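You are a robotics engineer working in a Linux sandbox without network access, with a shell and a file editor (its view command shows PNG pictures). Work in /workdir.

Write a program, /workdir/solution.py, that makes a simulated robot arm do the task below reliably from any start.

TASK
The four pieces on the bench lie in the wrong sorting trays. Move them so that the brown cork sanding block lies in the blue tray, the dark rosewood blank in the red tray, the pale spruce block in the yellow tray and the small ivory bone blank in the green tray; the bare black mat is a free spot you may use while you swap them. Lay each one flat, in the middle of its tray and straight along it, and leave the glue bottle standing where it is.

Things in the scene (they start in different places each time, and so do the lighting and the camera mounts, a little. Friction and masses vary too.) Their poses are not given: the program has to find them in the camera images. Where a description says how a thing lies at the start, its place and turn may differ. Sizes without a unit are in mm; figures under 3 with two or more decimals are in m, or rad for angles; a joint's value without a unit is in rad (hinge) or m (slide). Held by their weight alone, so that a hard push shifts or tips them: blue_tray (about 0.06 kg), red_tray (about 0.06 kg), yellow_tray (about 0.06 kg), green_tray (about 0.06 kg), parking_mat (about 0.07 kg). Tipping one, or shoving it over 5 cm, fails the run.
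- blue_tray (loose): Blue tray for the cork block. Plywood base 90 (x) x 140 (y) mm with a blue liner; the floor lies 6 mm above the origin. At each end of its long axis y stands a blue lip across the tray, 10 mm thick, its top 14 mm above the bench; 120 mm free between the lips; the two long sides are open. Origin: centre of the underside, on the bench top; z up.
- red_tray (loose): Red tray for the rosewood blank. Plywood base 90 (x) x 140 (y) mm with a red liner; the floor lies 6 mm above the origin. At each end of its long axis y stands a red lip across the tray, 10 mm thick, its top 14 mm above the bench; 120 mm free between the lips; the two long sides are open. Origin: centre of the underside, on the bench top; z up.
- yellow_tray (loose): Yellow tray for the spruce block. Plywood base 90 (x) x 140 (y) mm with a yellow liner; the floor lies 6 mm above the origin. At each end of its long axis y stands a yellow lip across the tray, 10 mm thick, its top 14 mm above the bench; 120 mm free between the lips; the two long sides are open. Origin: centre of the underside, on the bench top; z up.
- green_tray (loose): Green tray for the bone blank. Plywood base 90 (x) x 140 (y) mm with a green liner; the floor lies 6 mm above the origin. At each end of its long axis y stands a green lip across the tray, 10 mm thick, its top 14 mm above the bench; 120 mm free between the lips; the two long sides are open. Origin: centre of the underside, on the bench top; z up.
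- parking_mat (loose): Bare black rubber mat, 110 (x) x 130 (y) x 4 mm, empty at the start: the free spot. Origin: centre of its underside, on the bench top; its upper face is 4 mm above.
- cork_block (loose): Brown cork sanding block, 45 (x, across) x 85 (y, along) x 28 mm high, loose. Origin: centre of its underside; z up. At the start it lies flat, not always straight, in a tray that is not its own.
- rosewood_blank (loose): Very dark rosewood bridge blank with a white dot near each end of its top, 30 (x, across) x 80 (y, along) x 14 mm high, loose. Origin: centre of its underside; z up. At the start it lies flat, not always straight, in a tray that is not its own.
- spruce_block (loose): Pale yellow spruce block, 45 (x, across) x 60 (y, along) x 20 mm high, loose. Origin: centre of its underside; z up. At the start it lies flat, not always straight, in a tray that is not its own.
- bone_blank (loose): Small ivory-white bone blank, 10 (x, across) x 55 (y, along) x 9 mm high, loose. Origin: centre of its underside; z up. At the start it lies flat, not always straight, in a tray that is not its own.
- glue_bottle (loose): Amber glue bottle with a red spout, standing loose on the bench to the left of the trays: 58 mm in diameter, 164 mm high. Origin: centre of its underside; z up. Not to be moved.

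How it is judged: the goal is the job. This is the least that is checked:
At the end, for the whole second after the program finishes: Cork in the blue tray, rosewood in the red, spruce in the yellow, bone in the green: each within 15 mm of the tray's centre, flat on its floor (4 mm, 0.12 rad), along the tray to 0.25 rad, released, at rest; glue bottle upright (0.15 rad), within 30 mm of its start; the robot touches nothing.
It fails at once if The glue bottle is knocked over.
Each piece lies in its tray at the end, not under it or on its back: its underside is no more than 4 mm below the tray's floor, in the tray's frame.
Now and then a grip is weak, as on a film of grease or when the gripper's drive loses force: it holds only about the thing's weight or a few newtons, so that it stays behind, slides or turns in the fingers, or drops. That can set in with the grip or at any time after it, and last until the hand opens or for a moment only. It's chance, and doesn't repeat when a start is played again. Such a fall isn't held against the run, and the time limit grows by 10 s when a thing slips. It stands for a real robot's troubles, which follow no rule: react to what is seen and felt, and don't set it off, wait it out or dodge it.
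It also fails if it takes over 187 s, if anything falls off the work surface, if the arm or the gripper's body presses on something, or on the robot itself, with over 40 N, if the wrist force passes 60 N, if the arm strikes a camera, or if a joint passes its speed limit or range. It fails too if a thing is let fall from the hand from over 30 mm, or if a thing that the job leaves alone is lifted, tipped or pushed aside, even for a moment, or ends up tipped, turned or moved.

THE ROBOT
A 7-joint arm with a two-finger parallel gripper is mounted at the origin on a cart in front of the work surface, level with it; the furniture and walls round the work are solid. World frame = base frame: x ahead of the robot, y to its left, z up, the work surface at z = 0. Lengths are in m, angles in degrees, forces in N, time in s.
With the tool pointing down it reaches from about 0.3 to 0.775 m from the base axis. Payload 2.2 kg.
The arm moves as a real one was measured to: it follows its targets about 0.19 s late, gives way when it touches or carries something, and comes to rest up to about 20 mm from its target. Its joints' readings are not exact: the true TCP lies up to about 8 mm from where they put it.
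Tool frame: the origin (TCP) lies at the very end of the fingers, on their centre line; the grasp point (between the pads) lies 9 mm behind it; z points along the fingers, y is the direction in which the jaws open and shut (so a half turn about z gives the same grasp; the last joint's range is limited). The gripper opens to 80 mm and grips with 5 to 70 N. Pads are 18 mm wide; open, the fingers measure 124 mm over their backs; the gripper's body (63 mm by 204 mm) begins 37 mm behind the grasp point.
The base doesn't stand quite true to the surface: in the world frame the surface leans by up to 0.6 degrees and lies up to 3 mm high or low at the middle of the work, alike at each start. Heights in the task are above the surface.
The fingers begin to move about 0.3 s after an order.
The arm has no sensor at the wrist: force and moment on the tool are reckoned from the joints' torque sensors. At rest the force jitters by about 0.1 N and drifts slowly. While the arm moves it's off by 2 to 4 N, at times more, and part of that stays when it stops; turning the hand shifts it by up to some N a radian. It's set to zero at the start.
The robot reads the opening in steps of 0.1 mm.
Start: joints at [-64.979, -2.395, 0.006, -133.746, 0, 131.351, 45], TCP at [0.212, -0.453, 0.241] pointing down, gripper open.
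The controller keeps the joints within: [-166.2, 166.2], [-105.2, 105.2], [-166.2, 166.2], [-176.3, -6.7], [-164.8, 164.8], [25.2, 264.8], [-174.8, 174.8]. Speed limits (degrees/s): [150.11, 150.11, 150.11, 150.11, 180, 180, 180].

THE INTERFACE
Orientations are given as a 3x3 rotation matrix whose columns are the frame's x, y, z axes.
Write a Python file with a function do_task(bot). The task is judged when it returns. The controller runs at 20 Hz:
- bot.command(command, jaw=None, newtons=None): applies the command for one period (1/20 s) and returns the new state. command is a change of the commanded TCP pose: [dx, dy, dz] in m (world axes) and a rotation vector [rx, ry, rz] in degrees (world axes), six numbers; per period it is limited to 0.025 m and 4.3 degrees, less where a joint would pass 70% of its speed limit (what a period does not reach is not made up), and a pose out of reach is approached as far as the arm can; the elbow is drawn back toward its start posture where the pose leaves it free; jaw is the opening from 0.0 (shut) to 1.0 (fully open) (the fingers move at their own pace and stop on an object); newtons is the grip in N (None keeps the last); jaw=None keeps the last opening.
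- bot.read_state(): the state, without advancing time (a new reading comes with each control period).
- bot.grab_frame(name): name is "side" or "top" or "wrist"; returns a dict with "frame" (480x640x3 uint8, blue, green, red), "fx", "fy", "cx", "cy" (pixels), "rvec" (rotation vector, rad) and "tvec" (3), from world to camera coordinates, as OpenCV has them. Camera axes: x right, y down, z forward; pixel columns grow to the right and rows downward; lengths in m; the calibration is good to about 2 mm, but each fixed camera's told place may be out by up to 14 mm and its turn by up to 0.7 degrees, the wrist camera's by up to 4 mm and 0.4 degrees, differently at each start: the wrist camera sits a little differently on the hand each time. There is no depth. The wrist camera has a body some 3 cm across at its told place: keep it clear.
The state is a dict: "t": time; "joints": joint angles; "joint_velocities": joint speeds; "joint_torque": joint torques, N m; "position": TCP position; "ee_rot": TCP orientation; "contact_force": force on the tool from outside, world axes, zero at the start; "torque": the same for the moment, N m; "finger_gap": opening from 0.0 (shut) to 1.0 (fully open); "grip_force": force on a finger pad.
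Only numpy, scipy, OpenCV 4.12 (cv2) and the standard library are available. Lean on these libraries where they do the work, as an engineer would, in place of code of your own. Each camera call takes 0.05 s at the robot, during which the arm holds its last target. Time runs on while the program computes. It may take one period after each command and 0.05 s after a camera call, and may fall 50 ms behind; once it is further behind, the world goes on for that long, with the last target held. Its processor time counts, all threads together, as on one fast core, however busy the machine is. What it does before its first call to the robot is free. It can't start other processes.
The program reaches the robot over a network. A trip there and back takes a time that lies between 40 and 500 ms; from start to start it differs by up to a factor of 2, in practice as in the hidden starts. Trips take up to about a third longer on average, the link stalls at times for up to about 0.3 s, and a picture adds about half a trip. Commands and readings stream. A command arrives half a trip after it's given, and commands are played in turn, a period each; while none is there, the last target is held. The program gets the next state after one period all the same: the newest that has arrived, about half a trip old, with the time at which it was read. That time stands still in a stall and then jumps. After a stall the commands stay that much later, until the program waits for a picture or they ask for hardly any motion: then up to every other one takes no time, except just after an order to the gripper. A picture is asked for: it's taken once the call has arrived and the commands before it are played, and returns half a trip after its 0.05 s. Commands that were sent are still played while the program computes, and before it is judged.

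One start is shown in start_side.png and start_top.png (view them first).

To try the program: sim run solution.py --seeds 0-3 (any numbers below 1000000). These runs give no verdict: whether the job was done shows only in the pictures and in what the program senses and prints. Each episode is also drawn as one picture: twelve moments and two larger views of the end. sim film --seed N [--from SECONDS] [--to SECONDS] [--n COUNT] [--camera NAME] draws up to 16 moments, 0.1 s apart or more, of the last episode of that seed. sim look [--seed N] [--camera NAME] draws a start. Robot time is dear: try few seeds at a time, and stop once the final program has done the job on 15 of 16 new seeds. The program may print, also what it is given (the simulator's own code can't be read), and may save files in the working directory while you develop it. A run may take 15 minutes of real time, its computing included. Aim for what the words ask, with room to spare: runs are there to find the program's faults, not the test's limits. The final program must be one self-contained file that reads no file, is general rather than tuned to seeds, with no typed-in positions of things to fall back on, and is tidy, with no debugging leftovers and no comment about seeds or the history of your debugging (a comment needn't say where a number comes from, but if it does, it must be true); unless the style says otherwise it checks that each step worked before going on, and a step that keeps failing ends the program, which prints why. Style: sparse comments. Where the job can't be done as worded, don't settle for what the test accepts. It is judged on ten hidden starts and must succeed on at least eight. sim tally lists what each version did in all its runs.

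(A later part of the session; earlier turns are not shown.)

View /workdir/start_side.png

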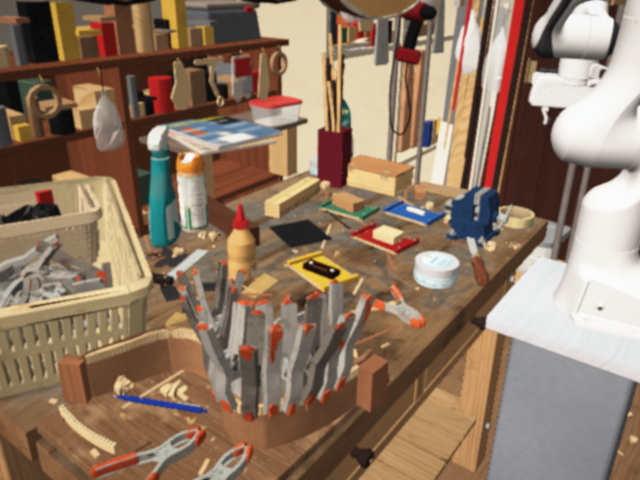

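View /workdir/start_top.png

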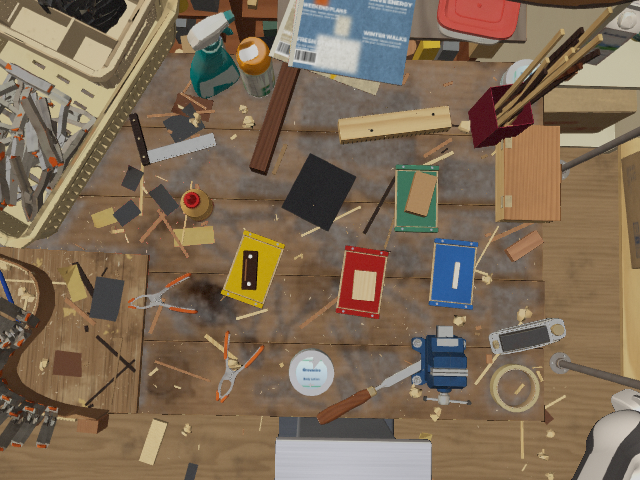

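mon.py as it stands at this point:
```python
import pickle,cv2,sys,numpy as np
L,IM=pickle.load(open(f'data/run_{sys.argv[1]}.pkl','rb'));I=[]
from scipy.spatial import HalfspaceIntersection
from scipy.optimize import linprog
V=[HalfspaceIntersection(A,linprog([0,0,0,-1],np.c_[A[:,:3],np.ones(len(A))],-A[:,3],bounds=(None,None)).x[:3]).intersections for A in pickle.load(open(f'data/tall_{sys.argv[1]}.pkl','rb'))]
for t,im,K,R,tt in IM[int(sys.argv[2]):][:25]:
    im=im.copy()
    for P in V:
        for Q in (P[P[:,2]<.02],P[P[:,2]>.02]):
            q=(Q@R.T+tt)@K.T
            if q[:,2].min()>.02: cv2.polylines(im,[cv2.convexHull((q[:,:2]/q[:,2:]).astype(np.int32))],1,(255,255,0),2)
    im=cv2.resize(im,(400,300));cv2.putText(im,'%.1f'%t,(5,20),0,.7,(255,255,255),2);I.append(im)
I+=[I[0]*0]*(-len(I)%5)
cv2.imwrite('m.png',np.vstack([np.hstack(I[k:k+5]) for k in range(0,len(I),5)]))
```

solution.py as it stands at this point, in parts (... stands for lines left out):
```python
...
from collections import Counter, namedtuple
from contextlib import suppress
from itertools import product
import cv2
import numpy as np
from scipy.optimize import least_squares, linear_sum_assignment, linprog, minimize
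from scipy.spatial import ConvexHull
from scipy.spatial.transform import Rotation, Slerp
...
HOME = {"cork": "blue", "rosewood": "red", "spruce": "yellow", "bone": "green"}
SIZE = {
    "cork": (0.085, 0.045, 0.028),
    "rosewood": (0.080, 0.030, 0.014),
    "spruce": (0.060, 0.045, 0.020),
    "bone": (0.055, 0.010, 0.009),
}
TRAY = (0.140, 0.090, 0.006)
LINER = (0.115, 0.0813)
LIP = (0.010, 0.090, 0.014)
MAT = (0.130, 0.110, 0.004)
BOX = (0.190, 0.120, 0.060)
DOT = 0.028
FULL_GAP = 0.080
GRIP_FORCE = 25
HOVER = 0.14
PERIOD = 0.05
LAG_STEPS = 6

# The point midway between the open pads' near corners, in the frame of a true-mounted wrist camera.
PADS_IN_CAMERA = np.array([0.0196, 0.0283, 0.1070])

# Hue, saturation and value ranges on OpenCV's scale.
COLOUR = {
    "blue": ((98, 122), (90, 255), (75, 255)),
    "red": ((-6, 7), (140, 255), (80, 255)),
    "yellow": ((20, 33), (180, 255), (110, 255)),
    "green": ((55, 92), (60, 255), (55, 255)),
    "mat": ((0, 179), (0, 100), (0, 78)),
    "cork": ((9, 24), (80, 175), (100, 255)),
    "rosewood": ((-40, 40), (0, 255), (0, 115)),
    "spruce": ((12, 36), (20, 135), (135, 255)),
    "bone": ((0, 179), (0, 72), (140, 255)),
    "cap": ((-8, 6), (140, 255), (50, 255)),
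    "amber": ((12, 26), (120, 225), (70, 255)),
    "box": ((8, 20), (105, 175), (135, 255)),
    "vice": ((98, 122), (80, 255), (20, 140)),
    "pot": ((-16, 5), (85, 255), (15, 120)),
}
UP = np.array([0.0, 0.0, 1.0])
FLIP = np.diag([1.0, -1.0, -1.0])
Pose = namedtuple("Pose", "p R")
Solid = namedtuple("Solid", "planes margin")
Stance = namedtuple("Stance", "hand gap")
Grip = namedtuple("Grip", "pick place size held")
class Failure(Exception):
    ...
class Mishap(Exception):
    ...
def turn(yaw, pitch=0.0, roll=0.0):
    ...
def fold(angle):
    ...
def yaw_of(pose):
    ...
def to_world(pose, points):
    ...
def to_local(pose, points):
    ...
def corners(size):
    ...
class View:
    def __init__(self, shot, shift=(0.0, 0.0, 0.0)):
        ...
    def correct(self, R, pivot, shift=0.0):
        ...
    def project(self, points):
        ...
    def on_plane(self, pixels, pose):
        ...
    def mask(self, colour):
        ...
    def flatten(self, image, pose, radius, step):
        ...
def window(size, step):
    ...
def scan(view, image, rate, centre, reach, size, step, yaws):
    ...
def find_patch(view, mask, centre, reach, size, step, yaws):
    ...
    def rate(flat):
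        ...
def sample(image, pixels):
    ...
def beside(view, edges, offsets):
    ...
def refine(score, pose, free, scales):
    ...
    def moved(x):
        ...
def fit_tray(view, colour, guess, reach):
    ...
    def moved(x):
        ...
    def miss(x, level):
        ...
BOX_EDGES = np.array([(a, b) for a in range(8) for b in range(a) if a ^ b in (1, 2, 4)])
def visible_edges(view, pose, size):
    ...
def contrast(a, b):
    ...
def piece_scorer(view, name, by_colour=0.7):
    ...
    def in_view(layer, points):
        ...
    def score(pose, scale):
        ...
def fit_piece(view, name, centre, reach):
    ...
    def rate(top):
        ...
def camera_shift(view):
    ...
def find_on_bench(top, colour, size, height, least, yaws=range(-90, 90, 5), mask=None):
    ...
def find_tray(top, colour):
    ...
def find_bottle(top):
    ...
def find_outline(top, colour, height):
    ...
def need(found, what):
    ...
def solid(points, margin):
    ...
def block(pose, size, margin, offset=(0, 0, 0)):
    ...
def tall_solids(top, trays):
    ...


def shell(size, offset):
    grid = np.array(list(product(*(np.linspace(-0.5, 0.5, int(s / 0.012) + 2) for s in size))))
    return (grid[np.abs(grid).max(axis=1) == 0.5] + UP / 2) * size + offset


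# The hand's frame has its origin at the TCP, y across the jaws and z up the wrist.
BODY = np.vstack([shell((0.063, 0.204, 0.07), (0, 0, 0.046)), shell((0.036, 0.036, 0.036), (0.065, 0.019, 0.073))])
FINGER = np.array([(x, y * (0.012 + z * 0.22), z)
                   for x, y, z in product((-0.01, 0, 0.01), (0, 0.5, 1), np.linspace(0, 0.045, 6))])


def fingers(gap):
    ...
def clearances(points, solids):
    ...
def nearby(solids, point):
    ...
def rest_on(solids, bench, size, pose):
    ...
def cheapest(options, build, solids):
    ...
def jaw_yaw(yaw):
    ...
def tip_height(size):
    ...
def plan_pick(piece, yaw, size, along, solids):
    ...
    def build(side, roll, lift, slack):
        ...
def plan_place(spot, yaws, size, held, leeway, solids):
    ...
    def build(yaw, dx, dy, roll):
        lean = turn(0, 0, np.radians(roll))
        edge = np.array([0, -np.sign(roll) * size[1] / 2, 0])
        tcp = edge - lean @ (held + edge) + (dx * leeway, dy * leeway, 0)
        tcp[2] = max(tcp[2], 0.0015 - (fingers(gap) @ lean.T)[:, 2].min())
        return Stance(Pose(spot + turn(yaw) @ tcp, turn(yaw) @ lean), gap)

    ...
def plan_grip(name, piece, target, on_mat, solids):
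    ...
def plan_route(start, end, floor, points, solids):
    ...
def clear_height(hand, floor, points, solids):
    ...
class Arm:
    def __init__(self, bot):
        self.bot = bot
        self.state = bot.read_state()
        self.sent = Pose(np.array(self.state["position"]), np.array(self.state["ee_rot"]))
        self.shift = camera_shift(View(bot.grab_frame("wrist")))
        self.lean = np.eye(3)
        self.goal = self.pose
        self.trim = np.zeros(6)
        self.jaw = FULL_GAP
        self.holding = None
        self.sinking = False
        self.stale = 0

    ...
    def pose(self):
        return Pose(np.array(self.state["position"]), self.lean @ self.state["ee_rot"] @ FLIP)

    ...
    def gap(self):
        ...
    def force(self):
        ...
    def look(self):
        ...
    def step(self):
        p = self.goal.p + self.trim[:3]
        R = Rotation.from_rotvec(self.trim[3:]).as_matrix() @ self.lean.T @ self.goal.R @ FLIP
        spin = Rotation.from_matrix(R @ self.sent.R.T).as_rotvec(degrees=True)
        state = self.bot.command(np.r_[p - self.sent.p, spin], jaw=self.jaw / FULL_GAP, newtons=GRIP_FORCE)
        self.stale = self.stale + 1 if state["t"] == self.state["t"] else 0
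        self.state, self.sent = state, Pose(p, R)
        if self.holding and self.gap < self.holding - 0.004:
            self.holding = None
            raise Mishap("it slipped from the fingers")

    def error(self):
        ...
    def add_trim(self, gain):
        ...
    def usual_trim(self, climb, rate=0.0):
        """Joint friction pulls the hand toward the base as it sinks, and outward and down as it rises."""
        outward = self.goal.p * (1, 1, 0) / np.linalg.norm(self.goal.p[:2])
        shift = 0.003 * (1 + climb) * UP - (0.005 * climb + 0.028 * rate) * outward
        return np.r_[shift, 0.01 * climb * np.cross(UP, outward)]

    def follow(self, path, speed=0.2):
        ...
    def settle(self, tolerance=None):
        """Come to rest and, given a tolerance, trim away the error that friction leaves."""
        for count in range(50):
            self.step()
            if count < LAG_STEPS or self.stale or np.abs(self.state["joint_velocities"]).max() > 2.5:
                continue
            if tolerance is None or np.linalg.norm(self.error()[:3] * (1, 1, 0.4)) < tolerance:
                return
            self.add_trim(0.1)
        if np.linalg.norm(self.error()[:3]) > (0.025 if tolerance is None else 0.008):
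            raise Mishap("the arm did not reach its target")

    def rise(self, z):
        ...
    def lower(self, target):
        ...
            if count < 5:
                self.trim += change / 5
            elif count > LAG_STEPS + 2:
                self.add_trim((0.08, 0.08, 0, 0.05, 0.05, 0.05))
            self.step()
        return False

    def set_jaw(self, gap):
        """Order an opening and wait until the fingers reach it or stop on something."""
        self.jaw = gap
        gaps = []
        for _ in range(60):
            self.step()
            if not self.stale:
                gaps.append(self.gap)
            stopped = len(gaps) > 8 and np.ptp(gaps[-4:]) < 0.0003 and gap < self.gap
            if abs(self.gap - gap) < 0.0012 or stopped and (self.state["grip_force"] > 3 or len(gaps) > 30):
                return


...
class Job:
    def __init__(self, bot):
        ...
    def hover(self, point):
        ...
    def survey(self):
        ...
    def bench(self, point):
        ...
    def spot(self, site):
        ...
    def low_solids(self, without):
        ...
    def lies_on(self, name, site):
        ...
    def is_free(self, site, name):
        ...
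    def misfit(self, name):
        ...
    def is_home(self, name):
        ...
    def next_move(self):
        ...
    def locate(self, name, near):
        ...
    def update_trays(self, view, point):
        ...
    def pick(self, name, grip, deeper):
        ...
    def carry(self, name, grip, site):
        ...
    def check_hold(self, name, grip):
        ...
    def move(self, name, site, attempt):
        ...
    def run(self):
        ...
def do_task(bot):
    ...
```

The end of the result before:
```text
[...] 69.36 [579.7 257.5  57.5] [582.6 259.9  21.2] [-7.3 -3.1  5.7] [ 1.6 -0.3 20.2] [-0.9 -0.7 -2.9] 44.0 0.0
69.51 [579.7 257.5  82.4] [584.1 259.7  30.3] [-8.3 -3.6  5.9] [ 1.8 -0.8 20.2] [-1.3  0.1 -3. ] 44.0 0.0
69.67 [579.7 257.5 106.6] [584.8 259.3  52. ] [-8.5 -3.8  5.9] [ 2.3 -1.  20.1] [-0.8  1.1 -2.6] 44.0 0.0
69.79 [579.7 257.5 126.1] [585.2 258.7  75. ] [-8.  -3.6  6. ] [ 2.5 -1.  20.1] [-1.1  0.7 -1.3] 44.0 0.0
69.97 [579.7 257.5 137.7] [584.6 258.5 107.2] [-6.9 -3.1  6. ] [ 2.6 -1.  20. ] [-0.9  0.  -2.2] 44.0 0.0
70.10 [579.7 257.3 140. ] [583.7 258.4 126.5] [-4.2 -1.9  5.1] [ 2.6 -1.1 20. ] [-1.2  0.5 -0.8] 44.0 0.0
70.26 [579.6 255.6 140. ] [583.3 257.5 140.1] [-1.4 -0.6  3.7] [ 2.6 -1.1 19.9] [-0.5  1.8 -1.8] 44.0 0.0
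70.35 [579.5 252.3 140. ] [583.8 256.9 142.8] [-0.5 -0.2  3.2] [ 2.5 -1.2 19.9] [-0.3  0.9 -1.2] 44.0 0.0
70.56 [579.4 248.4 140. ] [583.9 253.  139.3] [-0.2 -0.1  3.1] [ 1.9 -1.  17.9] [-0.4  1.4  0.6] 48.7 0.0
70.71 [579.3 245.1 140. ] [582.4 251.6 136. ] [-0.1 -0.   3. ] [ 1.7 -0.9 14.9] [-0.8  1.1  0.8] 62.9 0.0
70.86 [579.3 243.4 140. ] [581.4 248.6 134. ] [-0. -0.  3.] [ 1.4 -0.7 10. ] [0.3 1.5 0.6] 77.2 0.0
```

```bash
cd /workdir; python3 - <<'E'
s=open('solution.py').read()
def rep(a,b):
    global s
    assert s.count(a)>=1,a
    s=s.replace(a,b)
rep("LINER = (0.115, 0.0813)","LINER = (0.116, 0.082)")
rep("GRIP_FORCE = 25\n","GRIP_FORCE = 25\nTIP_REACH = 0.002  # the fingertips touch this far beyond the reported TCP\n")
rep("# The hand's frame has its origin at the TCP,","# The hand's frame has its origin between the fingertips,")
rep('return Pose(np.array(self.state["position"]), self.lean','return Pose(self.state["position"] - UP * TIP_REACH, self.lean')
rep("p = self.goal.p + self.trim[:3]","p = self.goal.p + UP * TIP_REACH + self.trim[:3]")
rep('''        self.stale = self.stale + 1 if state["t"] == self.state["t"] else 0
''','''        elapsed = state["t"] - self.state["t"]
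        self.stale = 0 if elapsed > 0 else self.stale + 1
        if elapsed > PERIOD / 2:
            self.velocity = (state["position"] - self.state["position"]) / elapsed
''')
rep('''        self.sinking = False
''','''        self.sinking = False
        self.velocity = np.zeros(3)
''')
rep('np.abs(self.state["joint_velocities"]).max() > 2.5','np.linalg.norm(self.velocity) > 0.018')
rep("0.028 * rate","0.028 * max(rate, 0)")
a=s.index("        sunk = [");b=s.index("    def set_jaw")
s=s[:a]+'''        z, calm = self.goal.p[2] + self.trim[2], self.force[2]
        self.trim[2] = 0
        if not self.sinking:
            self.trim = self.usual_trim(-1)
        waited = arrived = 0
        for count in range(160):
            left = self.pose.p[2] - target.p[2]
            if self.force[2] - calm > 4.5 or not self.holding and self.state["grip_force"] > 0.15:
                self.goal = Pose(np.r_[target.p[:2], self.pose.p[2] - 0.001], target.R)
                return True
            if arrived > 3 or z < target.p[2] - 0.02:
                break
            if left < 0.0008:
                arrived += not self.stale
            elif z > target.p[2] + 0.0005:
                z -= np.clip(0.25 * (z - target.p[2]), 0.0005, 0.0025) * (self.stale < 2)
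            elif not self.stale:
                waited += 1
                if waited > LAG_STEPS and self.velocity[2] > -0.006:
                    z -= np.clip(0.1 * left, 0.00015, 0.0005)
            self.goal = Pose(np.r_[target.p[:2], z], target.R)
            if count > LAG_STEPS + 2:
                self.add_trim((0.08, 0.08, 0, 0.05, 0.05, 0.05))
            self.step()
        return False

'''+s[b:]
rep("tcp[2] = max(tcp[2], 0.0015 - (fingers(gap) @ lean.T)[:, 2].min())","if roll:\n            tcp[2] = max(tcp[2], 0.004 - (fingers(gap) @ lean.T)[:, 2].min())")
open('solution.py','w').write(s)
h=open('hook.py').read()
open('hook_drop.py','w').write(h.replace("    #EXTRA\n",'''    st={'n':0,'done':set(),'open':0,'at':14};cmd=bot.command;cy=Job.carry;ch=Job.check_hold;rng=np.random.default_rng(int(bot.read_state()['joint_torque'][1]*-1e5))
    def ch2(s,name,grip):
        ch(s,name,grip)
        if name not in st['done']: st['done'].add(name);st['n']=max(2,int(np.linalg.norm(grip.pick.hand.p-grip.place.hand.p)/.12*20*rng.uniform(.25,.75))-5)
    Job.check_hold=ch2
    class B:
        read_state=staticmethod(bot.read_state);grab_frame=staticmethod(bot.grab_frame)
        @staticmethod
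        def command(c,jaw=None,newtons=None):
            if st['n']:
                st['n']-=1
                if not st['n']: st['open']=6;st['g']=min(1,B.read_state()['finger_gap']+.06);P('FORCED DROP')
            if st['open']: st['open']-=1;jaw=st['g']
            return cmd(c,jaw=jaw,newtons=newtons)
    bot=B
'''))
E
cat solution.py hook_drop.py > dbg_drop.py; sim run dbg_drop.py --seeds 12,21,35 | tee out.txt | grep -v 'lower False\|hold'; python3 mon.py $(grep -m1 -oP 'log \K\d+' out.txt) 4
```

View /workdir/m.png

```text
seed 12: ran (174.94 s, 3.51 s of it while the program computed)
  peaks (forces smoothed over 0.04 s; joint_speed as a share of its limit): {'wrist_N': 6.98, 'joint_speed': 0.31}
  printed:
     11.8 survey shift [ 0.2 -0.5 -2.4] lean [0.9 1.9 0. ] 7 [array([486.7, 221.7,  -0.9]), array([650.2,  99.5,   0.4]), array([ 548.9, -198.3,   -0.3]), array([443.7, -33.9,  -1.5])]
     16.8  picked spruce gap 44.6 z -0.3 off [0. 0. 8.] rolls [0. 0.] drift [array([-0.6,  1. ])] q 0.73
     18.3 FORCED DROP
    Moving the spruce: it slipped from the fingers.
     22.2 LOCATED spruce 0.77 [504.5 188.5   5.1] [('blue', array([ 24.5, -28.6,   0. ]))]
     27.3  picked spruce gap 44.5 z -0.3 off [0. 0. 8.] rolls [0. 0.] drift [array([0.5, 1.2])] q 0.71
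    Moving the spruce: it slipped from the fingers.
     31.3 LOCATED spruce 0.77 [505.5 187.    5.1] [('blue', array([ 26. , -29.4,   0. ]))]
     36.9  picked spruce gap 44.6 z -2.3 off [0. 0. 8.] rolls [0. 0.] drift [array([0. , 0.5])] q 0.71
     45.7 LOCATED spruce 0.84 [629.1 -45.2   3.7] [('mat', array([-1.3, -2.1,  0. ]))]
     51.8  picked cork gap 44.3 z -0.8 off [ 0.   0.  11.2] rolls [0. 0.] drift [array([1.9, 1.8])] q 0.66
     54.2 FORCED DROP
    Moving the cork: it slipped from the fingers.
     58.1 LOCATED cork 0.65 [542.2 -56.2   8.8] [('mat', array([-86.9, -20.7,   5.2])), ('green', array([ 98.9, -20.1,   4.3]))]
     63.8  picked cork gap 44.3 z -0.4 off [-0.   0.  11.2] rolls [-0.  0.] drift [array([ 0.5, -0.7])] q 0.63
     70.8   lower True err [ 1.2 -0.   2. ] dF 4.7 n 55
     73.9 LOCATED cork 0.77 [488.2 220.7   5.1] [('blue', array([ 1.1, -1.2,  0. ]))]
     80.5  picked spruce gap 44.6 z -0.3 off [0. 0. 8.] rolls [0. 0.] drift [] q 0.83
     86.6   lower True err [ 0.2 -0.3  1.1] dF 4.6 n 47
     89.4 LOCATED spruce 0.70 [ 548.5 -199.     5.7] [('yellow', array([ 0. , -0.6, -0. ]))]
     95.8  picked bone gap 9.6 z -0.2 off [0.  0.  2.5] rolls [0. 0.] drift [array([0.6, 1.5])] q 0.78
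     97.2 FORCED DROP
    Moving the bone: it slipped from the fingers.
    101.3 LOCATED bone 0.80 [639.9  41.4   0.2] []
    107.2  picked rosewood gap 29.6 z -0.3 off [0. 0. 3.] rolls [0. 0.] drift [array([-2.1,  3.7])] q 0.76
    109.1 FORCED DROP
    Moving the rosewood: it slipped from the fingers.
    119.8 LOCATED rosewood 0.08 [522.3  48.1  -0.7] []
    125.0  picked bone gap 9.5 z -0.3 off [-0.  12.6  5.5] rolls [4. 0.] drift [] q 0.57
    130.4   lower True err [-0.4  0.7  2.6] dF 7.8 n 23
    133.5 LOCATED bone 0.82 [440.4 -33.2   4.5] [('green', array([-3.3, -0.2, -0. ]))]
    138.9  picked rosewood gap 29.6 z -0.3 off [0. 0. 3.] rolls [0. 0.] drift [] q 0.32
    146.2   lower True err [ 1.2 -0.5  1.7] dF 4.6 n 87
    155.5 LOCATED rosewood 0.10 [650.2  98.4   6.4] [('red', array([  3.6, -12. ,  -0. ]))]
    161.0  picked rosewood gap 29.7 z -2.2 off [0. 0. 3.] rolls [0. 0.] drift [array([0.6, 1.5])] q 0.35
    173.4 LOCATED rosewood 0.09 [650.  110.6   6.4] [('red', array([ 0.7, -0.3, -0. ]))]
    cork: 1.6 mm and 1.0 degrees off in the blue tray
    rosewood: 0.8 mm and 0.5 degrees off in the red tray
    spruce: 0.6 mm and 0.1 degrees off in the yellow tray
    bone: 3.3 mm and 1.1 degrees off in the green tray
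    173.4 min clear [ 54.6  23.   14.7 124.5  34.1  15.7  73. ] tray moved [ 0.8 11.6  0.4  0.8]
    log 630542
seed 21: ran (156.97 s, 2.86 s of it while the program computed)
  peaks (forces smoothed over 0.04 s; joint_speed as a share of its limit): {'wrist_N': 3.76, 'joint_speed': 0.3}
  printed:
     11.2 survey shift [ 0.4 -0.9 -1.2] lean [1.2 1.9 0. ] 7 [array([ 501.7, -213.8,   -0.8]), array([670.5,  97.6,   0.6]), array([483.9, 172.4,  -0.9]), array([478.3, -18.1,  -1.3])]
     17.9  picked spruce gap 44.6 z -0.4 off [0. 0. 8.] rolls [0. 0.] drift [array([2.2, 3.1])] q 0.74
     19.4 FORCED DROP
    Moving the spruce: it slipped from the fingers.
     23.6 LOCATED spruce 0.73 [ 548.7 -186.3    9.5] [('blue', array([37.7, 39.4,  4.3]))]
     28.8  picked spruce gap 44.6 z -0.4 off [ 0. -0.  8.] rolls [-0.  0.] drift [array([3. , 4.9])] q 0.75
     32.7   lower True err [-0.7  0.2  1.9] dF 5.4 n 22
     35.5 LOCATED spruce 0.84 [ 649.2 -142.4    3.3] [('mat', array([-1.8, -2.9,  0. ]))]
     41.5  picked cork gap 44.3 z -0.6 off [ 0.   0.  11.2] rolls [0. 0.] drift [array([1. , 2.6])] q 0.66
     43.5 FORCED DROP
    Moving the cork: it slipped from the fingers.
     47.6 LOCATED cork 0.62 [ 487.1 -105.5   -1. ] []
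     52.8  picked cork gap 44.3 z -0.4 off [ 0.   0.  11.2] rolls [0. 0.] drift [] q 0.54
     56.7   lower True err [-0.6 -0.8  1.6] dF 9.4 n 21
     59.8 LOCATED cork 0.78 [ 502.  -213.1    5.2] [('blue', array([0.4, 0.7, 0. ]))]
     66.3  picked bone gap 9.6 z -0.1 off [0.  0.  2.5] rolls [0. 0.] drift [array([0.5, 2. ])] q 0.80
     68.2 FORCED DROP
    Moving the bone: it slipped from the fingers.
     72.1 LOCATED bone 0.68 [616.5  44.7   0. ] []
     78.8  picked bone gap 54.2 z -0.3 off [0.  0.  2.5] rolls [0. 0.] drift [] q 0.45
     83.7   lower True err [-0.4 -0.1  1.7] dF 4.6 n 24
     89.2 LOCATED bone 0.69 [472.9 -19.5   4.7] [('green', array([-5.6, -1. ,  0. ]))]
     95.0  picked rosewood gap 29.6 z -0.3 off [0. 0. 3.] rolls [0. 0.] drift [array([-0.2,  1.4])] q 0.78
     96.5 FORCED DROP
    Moving the rosewood: it slipped from the fingers.
    100.6 LOCATED rosewood 0.77 [521.5 156.    9.4] [('yellow', array([ 26.5, -18.6,   4.3]))]
    105.7  picked rosewood gap 29.7 z -0.4 off [ 0. -0.  3.] rolls [1.3 0. ] drift [array([0.2, 3.8])] q 0.81
    112.6   lower True err [ 0.9 -0.1  0.8] dF 4.5 n 73
    115.8 LOCATED rosewood 0.74 [671.1  98.3   6.6] [('red', array([ 0.5,  0.7, -0. ]))]
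    122.1  picked spruce gap 44.6 z -0.2 off [0. 0. 8.] rolls [0. 0.] drift [] q 0.81
    Moving the spruce: it slipped from the fingers.
    125.8 LOCATED spruce 0.84 [ 649.4 -144.5    3.3] [('mat', array([-1.3, -5. ,  0. ]))]
    131.1  picked spruce gap 44.6 z -0.4 off [0. 0. 8.] rolls [0. 0.] drift [] q 0.82
    139.6   lower True err [ 0.8 -0.1  0.8] dF 4.5 n 64
    142.8 LOCATED spruce 0.72 [494.5 174.    5.1] [('yellow', array([10.7,  0.2,  0. ]))]
    148.0  picked spruce gap 44.6 z -2.5 off [0. 0. 8.] rolls [0. 0.] drift [array([0. , 0.7])] q 0.63
    155.4 LOCATED spruce 0.72 [483.8 172.    5.1] [('yellow', array([-0.1, -0.5,  0. ]))]
    cork: 0.8 mm and 0.5 degrees off in the blue tray
    rosewood: 0.9 mm and 0.6 degrees off in the red tray
    spruce: 0.5 mm and 0.6 degrees off in the yellow tray
    bone: 5.7 mm and 0.1 degrees off in the green tray
    155.4 min clear [51.  62.6 34.9 79.8 63.  56.8 63. ] tray moved [0.3 0.1 0.1 0.4]
    log 651278
seed 35: ran (149.16 s, 2.43 s of it while the program computed)
  peaks (forces smoothed over 0.04 s; joint_speed as a share of its limit): {'wrist_N': 4.27, 'joint_speed': 0.36}
  printed:
     12.7 survey shift [1.3 1.6 3.4] lean [0.5 2.  0. ] 7 [array([580.8, 119. ,  -0.7]), array([ 687.2, -165.8,    0.6]), array([439.2,  24.5,  -1.6]), array([572.5, 273.9,  -0.6])]
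     19.6  picked spruce gap 44.6 z -0.6 off [0. 0. 8.] rolls [0. 0.] drift [array([0.6, 1.2])] q 0.75
    Moving the spruce: it slipped from the fingers.
     23.6 LOCATED spruce 0.78 [579.9 114.6   5.3] [('blue', array([-1.6, -4. , -0. ]))]
     28.6  picked spruce gap 44.6 z -0.4 off [0. 0. 8.] rolls [0. 0.] drift [array([1. , 1.4])] q 0.74
     31.3 FORCED DROP
    Moving the spruce: it slipped from the fingers.
     35.4 LOCATED spruce 0.74 [608.  -81.5  -0.1] []
     41.3  picked cork gap 44.3 z -0.4 off [ 0.   0.  11.2] rolls [0. 0.] drift [array([1.1, 3. ])] q 0.68
     43.0 FORCED DROP
    Moving the cork: it slipped from the fingers.
     47.3 LOCATED cork 0.63 [482.2  48.8   9.1] [('blue', array([-109.1,  -51.9,    3.9])), ('yellow', array([31.9, 26.9,  4.7]))]
     52.5  picked cork gap 44.3 z -0.5 off [ 0.   0.  11.2] rolls [-0.  0.] drift [array([1.1, 4.5]), array([1.1, 4.5])] q 0.67
    Moving the cork: it slipped from the fingers.
     56.4 LOCATED cork 0.64 [482.4  45.8   9.5] [('blue', array([-109.4,  -54.9,    4.3])), ('yellow', array([42.3, 20.3,  5.1]))]
     62.0  picked cork gap 44.3 z -3.0 off [-0.   0.  11.2] rolls [0. 0.] drift [array([0.5, 3.2]), array([0.5, 3.2])] q 0.64
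     70.2 LOCATED cork 0.74 [580.6 120.4   5.3] [('blue', array([ 0.1,  1.6, -0. ]))]
     76.4  picked spruce gap 44.6 z -0.4 off [0. 0. 8.] rolls [0. 0.] drift [] q 0.59
     83.6   lower True err [ 1.1 -0.5  1.6] dF 4.7 n 63
     86.5 LOCATED spruce 0.69 [440.5  25.1   4.5] [('yellow', array([ 0.7, -0.1,  0. ]))]
     92.8  picked bone gap 9.6 z -0.3 off [0.  0.  2.5] rolls [0. 0.] drift [array([2.6, 2.3])] q 0.77
     94.8 FORCED DROP
    Moving the bone: it slipped from the fingers.
     99.1 LOCATED bone 0.80 [ 593.2 -180.1    7.4] []
    106.8  picked rosewood gap 29.6 z -0.6 off [0. 0. 3.] rolls [0. 0.] drift [array([0.3, 0.6])] q 0.76
    110.0 FORCED DROP
    Moving the rosewood: it slipped from the fingers.
    114.1 LOCATED rosewood 0.76 [636.3  22.5  -0.6] []
    119.3  picked rosewood gap 29.6 z -0.2 off [0. 0. 3.] rolls [0. 0.] drift [] q 0.80
    126.2   lower True err [ 1.2 -0.   1.1] dF 4.6 n 69
    129.4 LOCATED rosewood 0.72 [ 688.6 -166.2    6.6] [('red', array([ 1. , -0.8,  0. ]))]
    134.7  picked bone gap 9.7 z -0.5 off [ 0.  -0.   2.5] rolls [-0.  0.] drift [] q 0.65
    144.5   lower True err [1.5 1.  1.2] dF 4.6 n 70
    147.7 LOCATED bone 0.81 [573.8 274.3   5.4] [('green', array([ 1.3,  0.8, -0. ]))]
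    cork: 1.6 mm and 0.0 degrees off in the blue tray
    rosewood: 1.3 mm and 0.3 degrees off in the red tray
    spruce: 0.7 mm and 0.4 degrees off in the yellow tray
    bone: 1.5 mm and 0.1 degrees off in the green tray
    147.7 min clear [12.5 24.2 11.  12.8 50.4 56.7 81.4] tray moved [0.3 0.2 1.  0.3]
    log 478000
seed 12 drawn, picture: /workdir/pics/film_15_12.png
seed 21 drawn, picture: /workdir/pics/film_15_21.png
seed 35 drawn, picture: /workdir/pics/film_15_35.png
3 run
```

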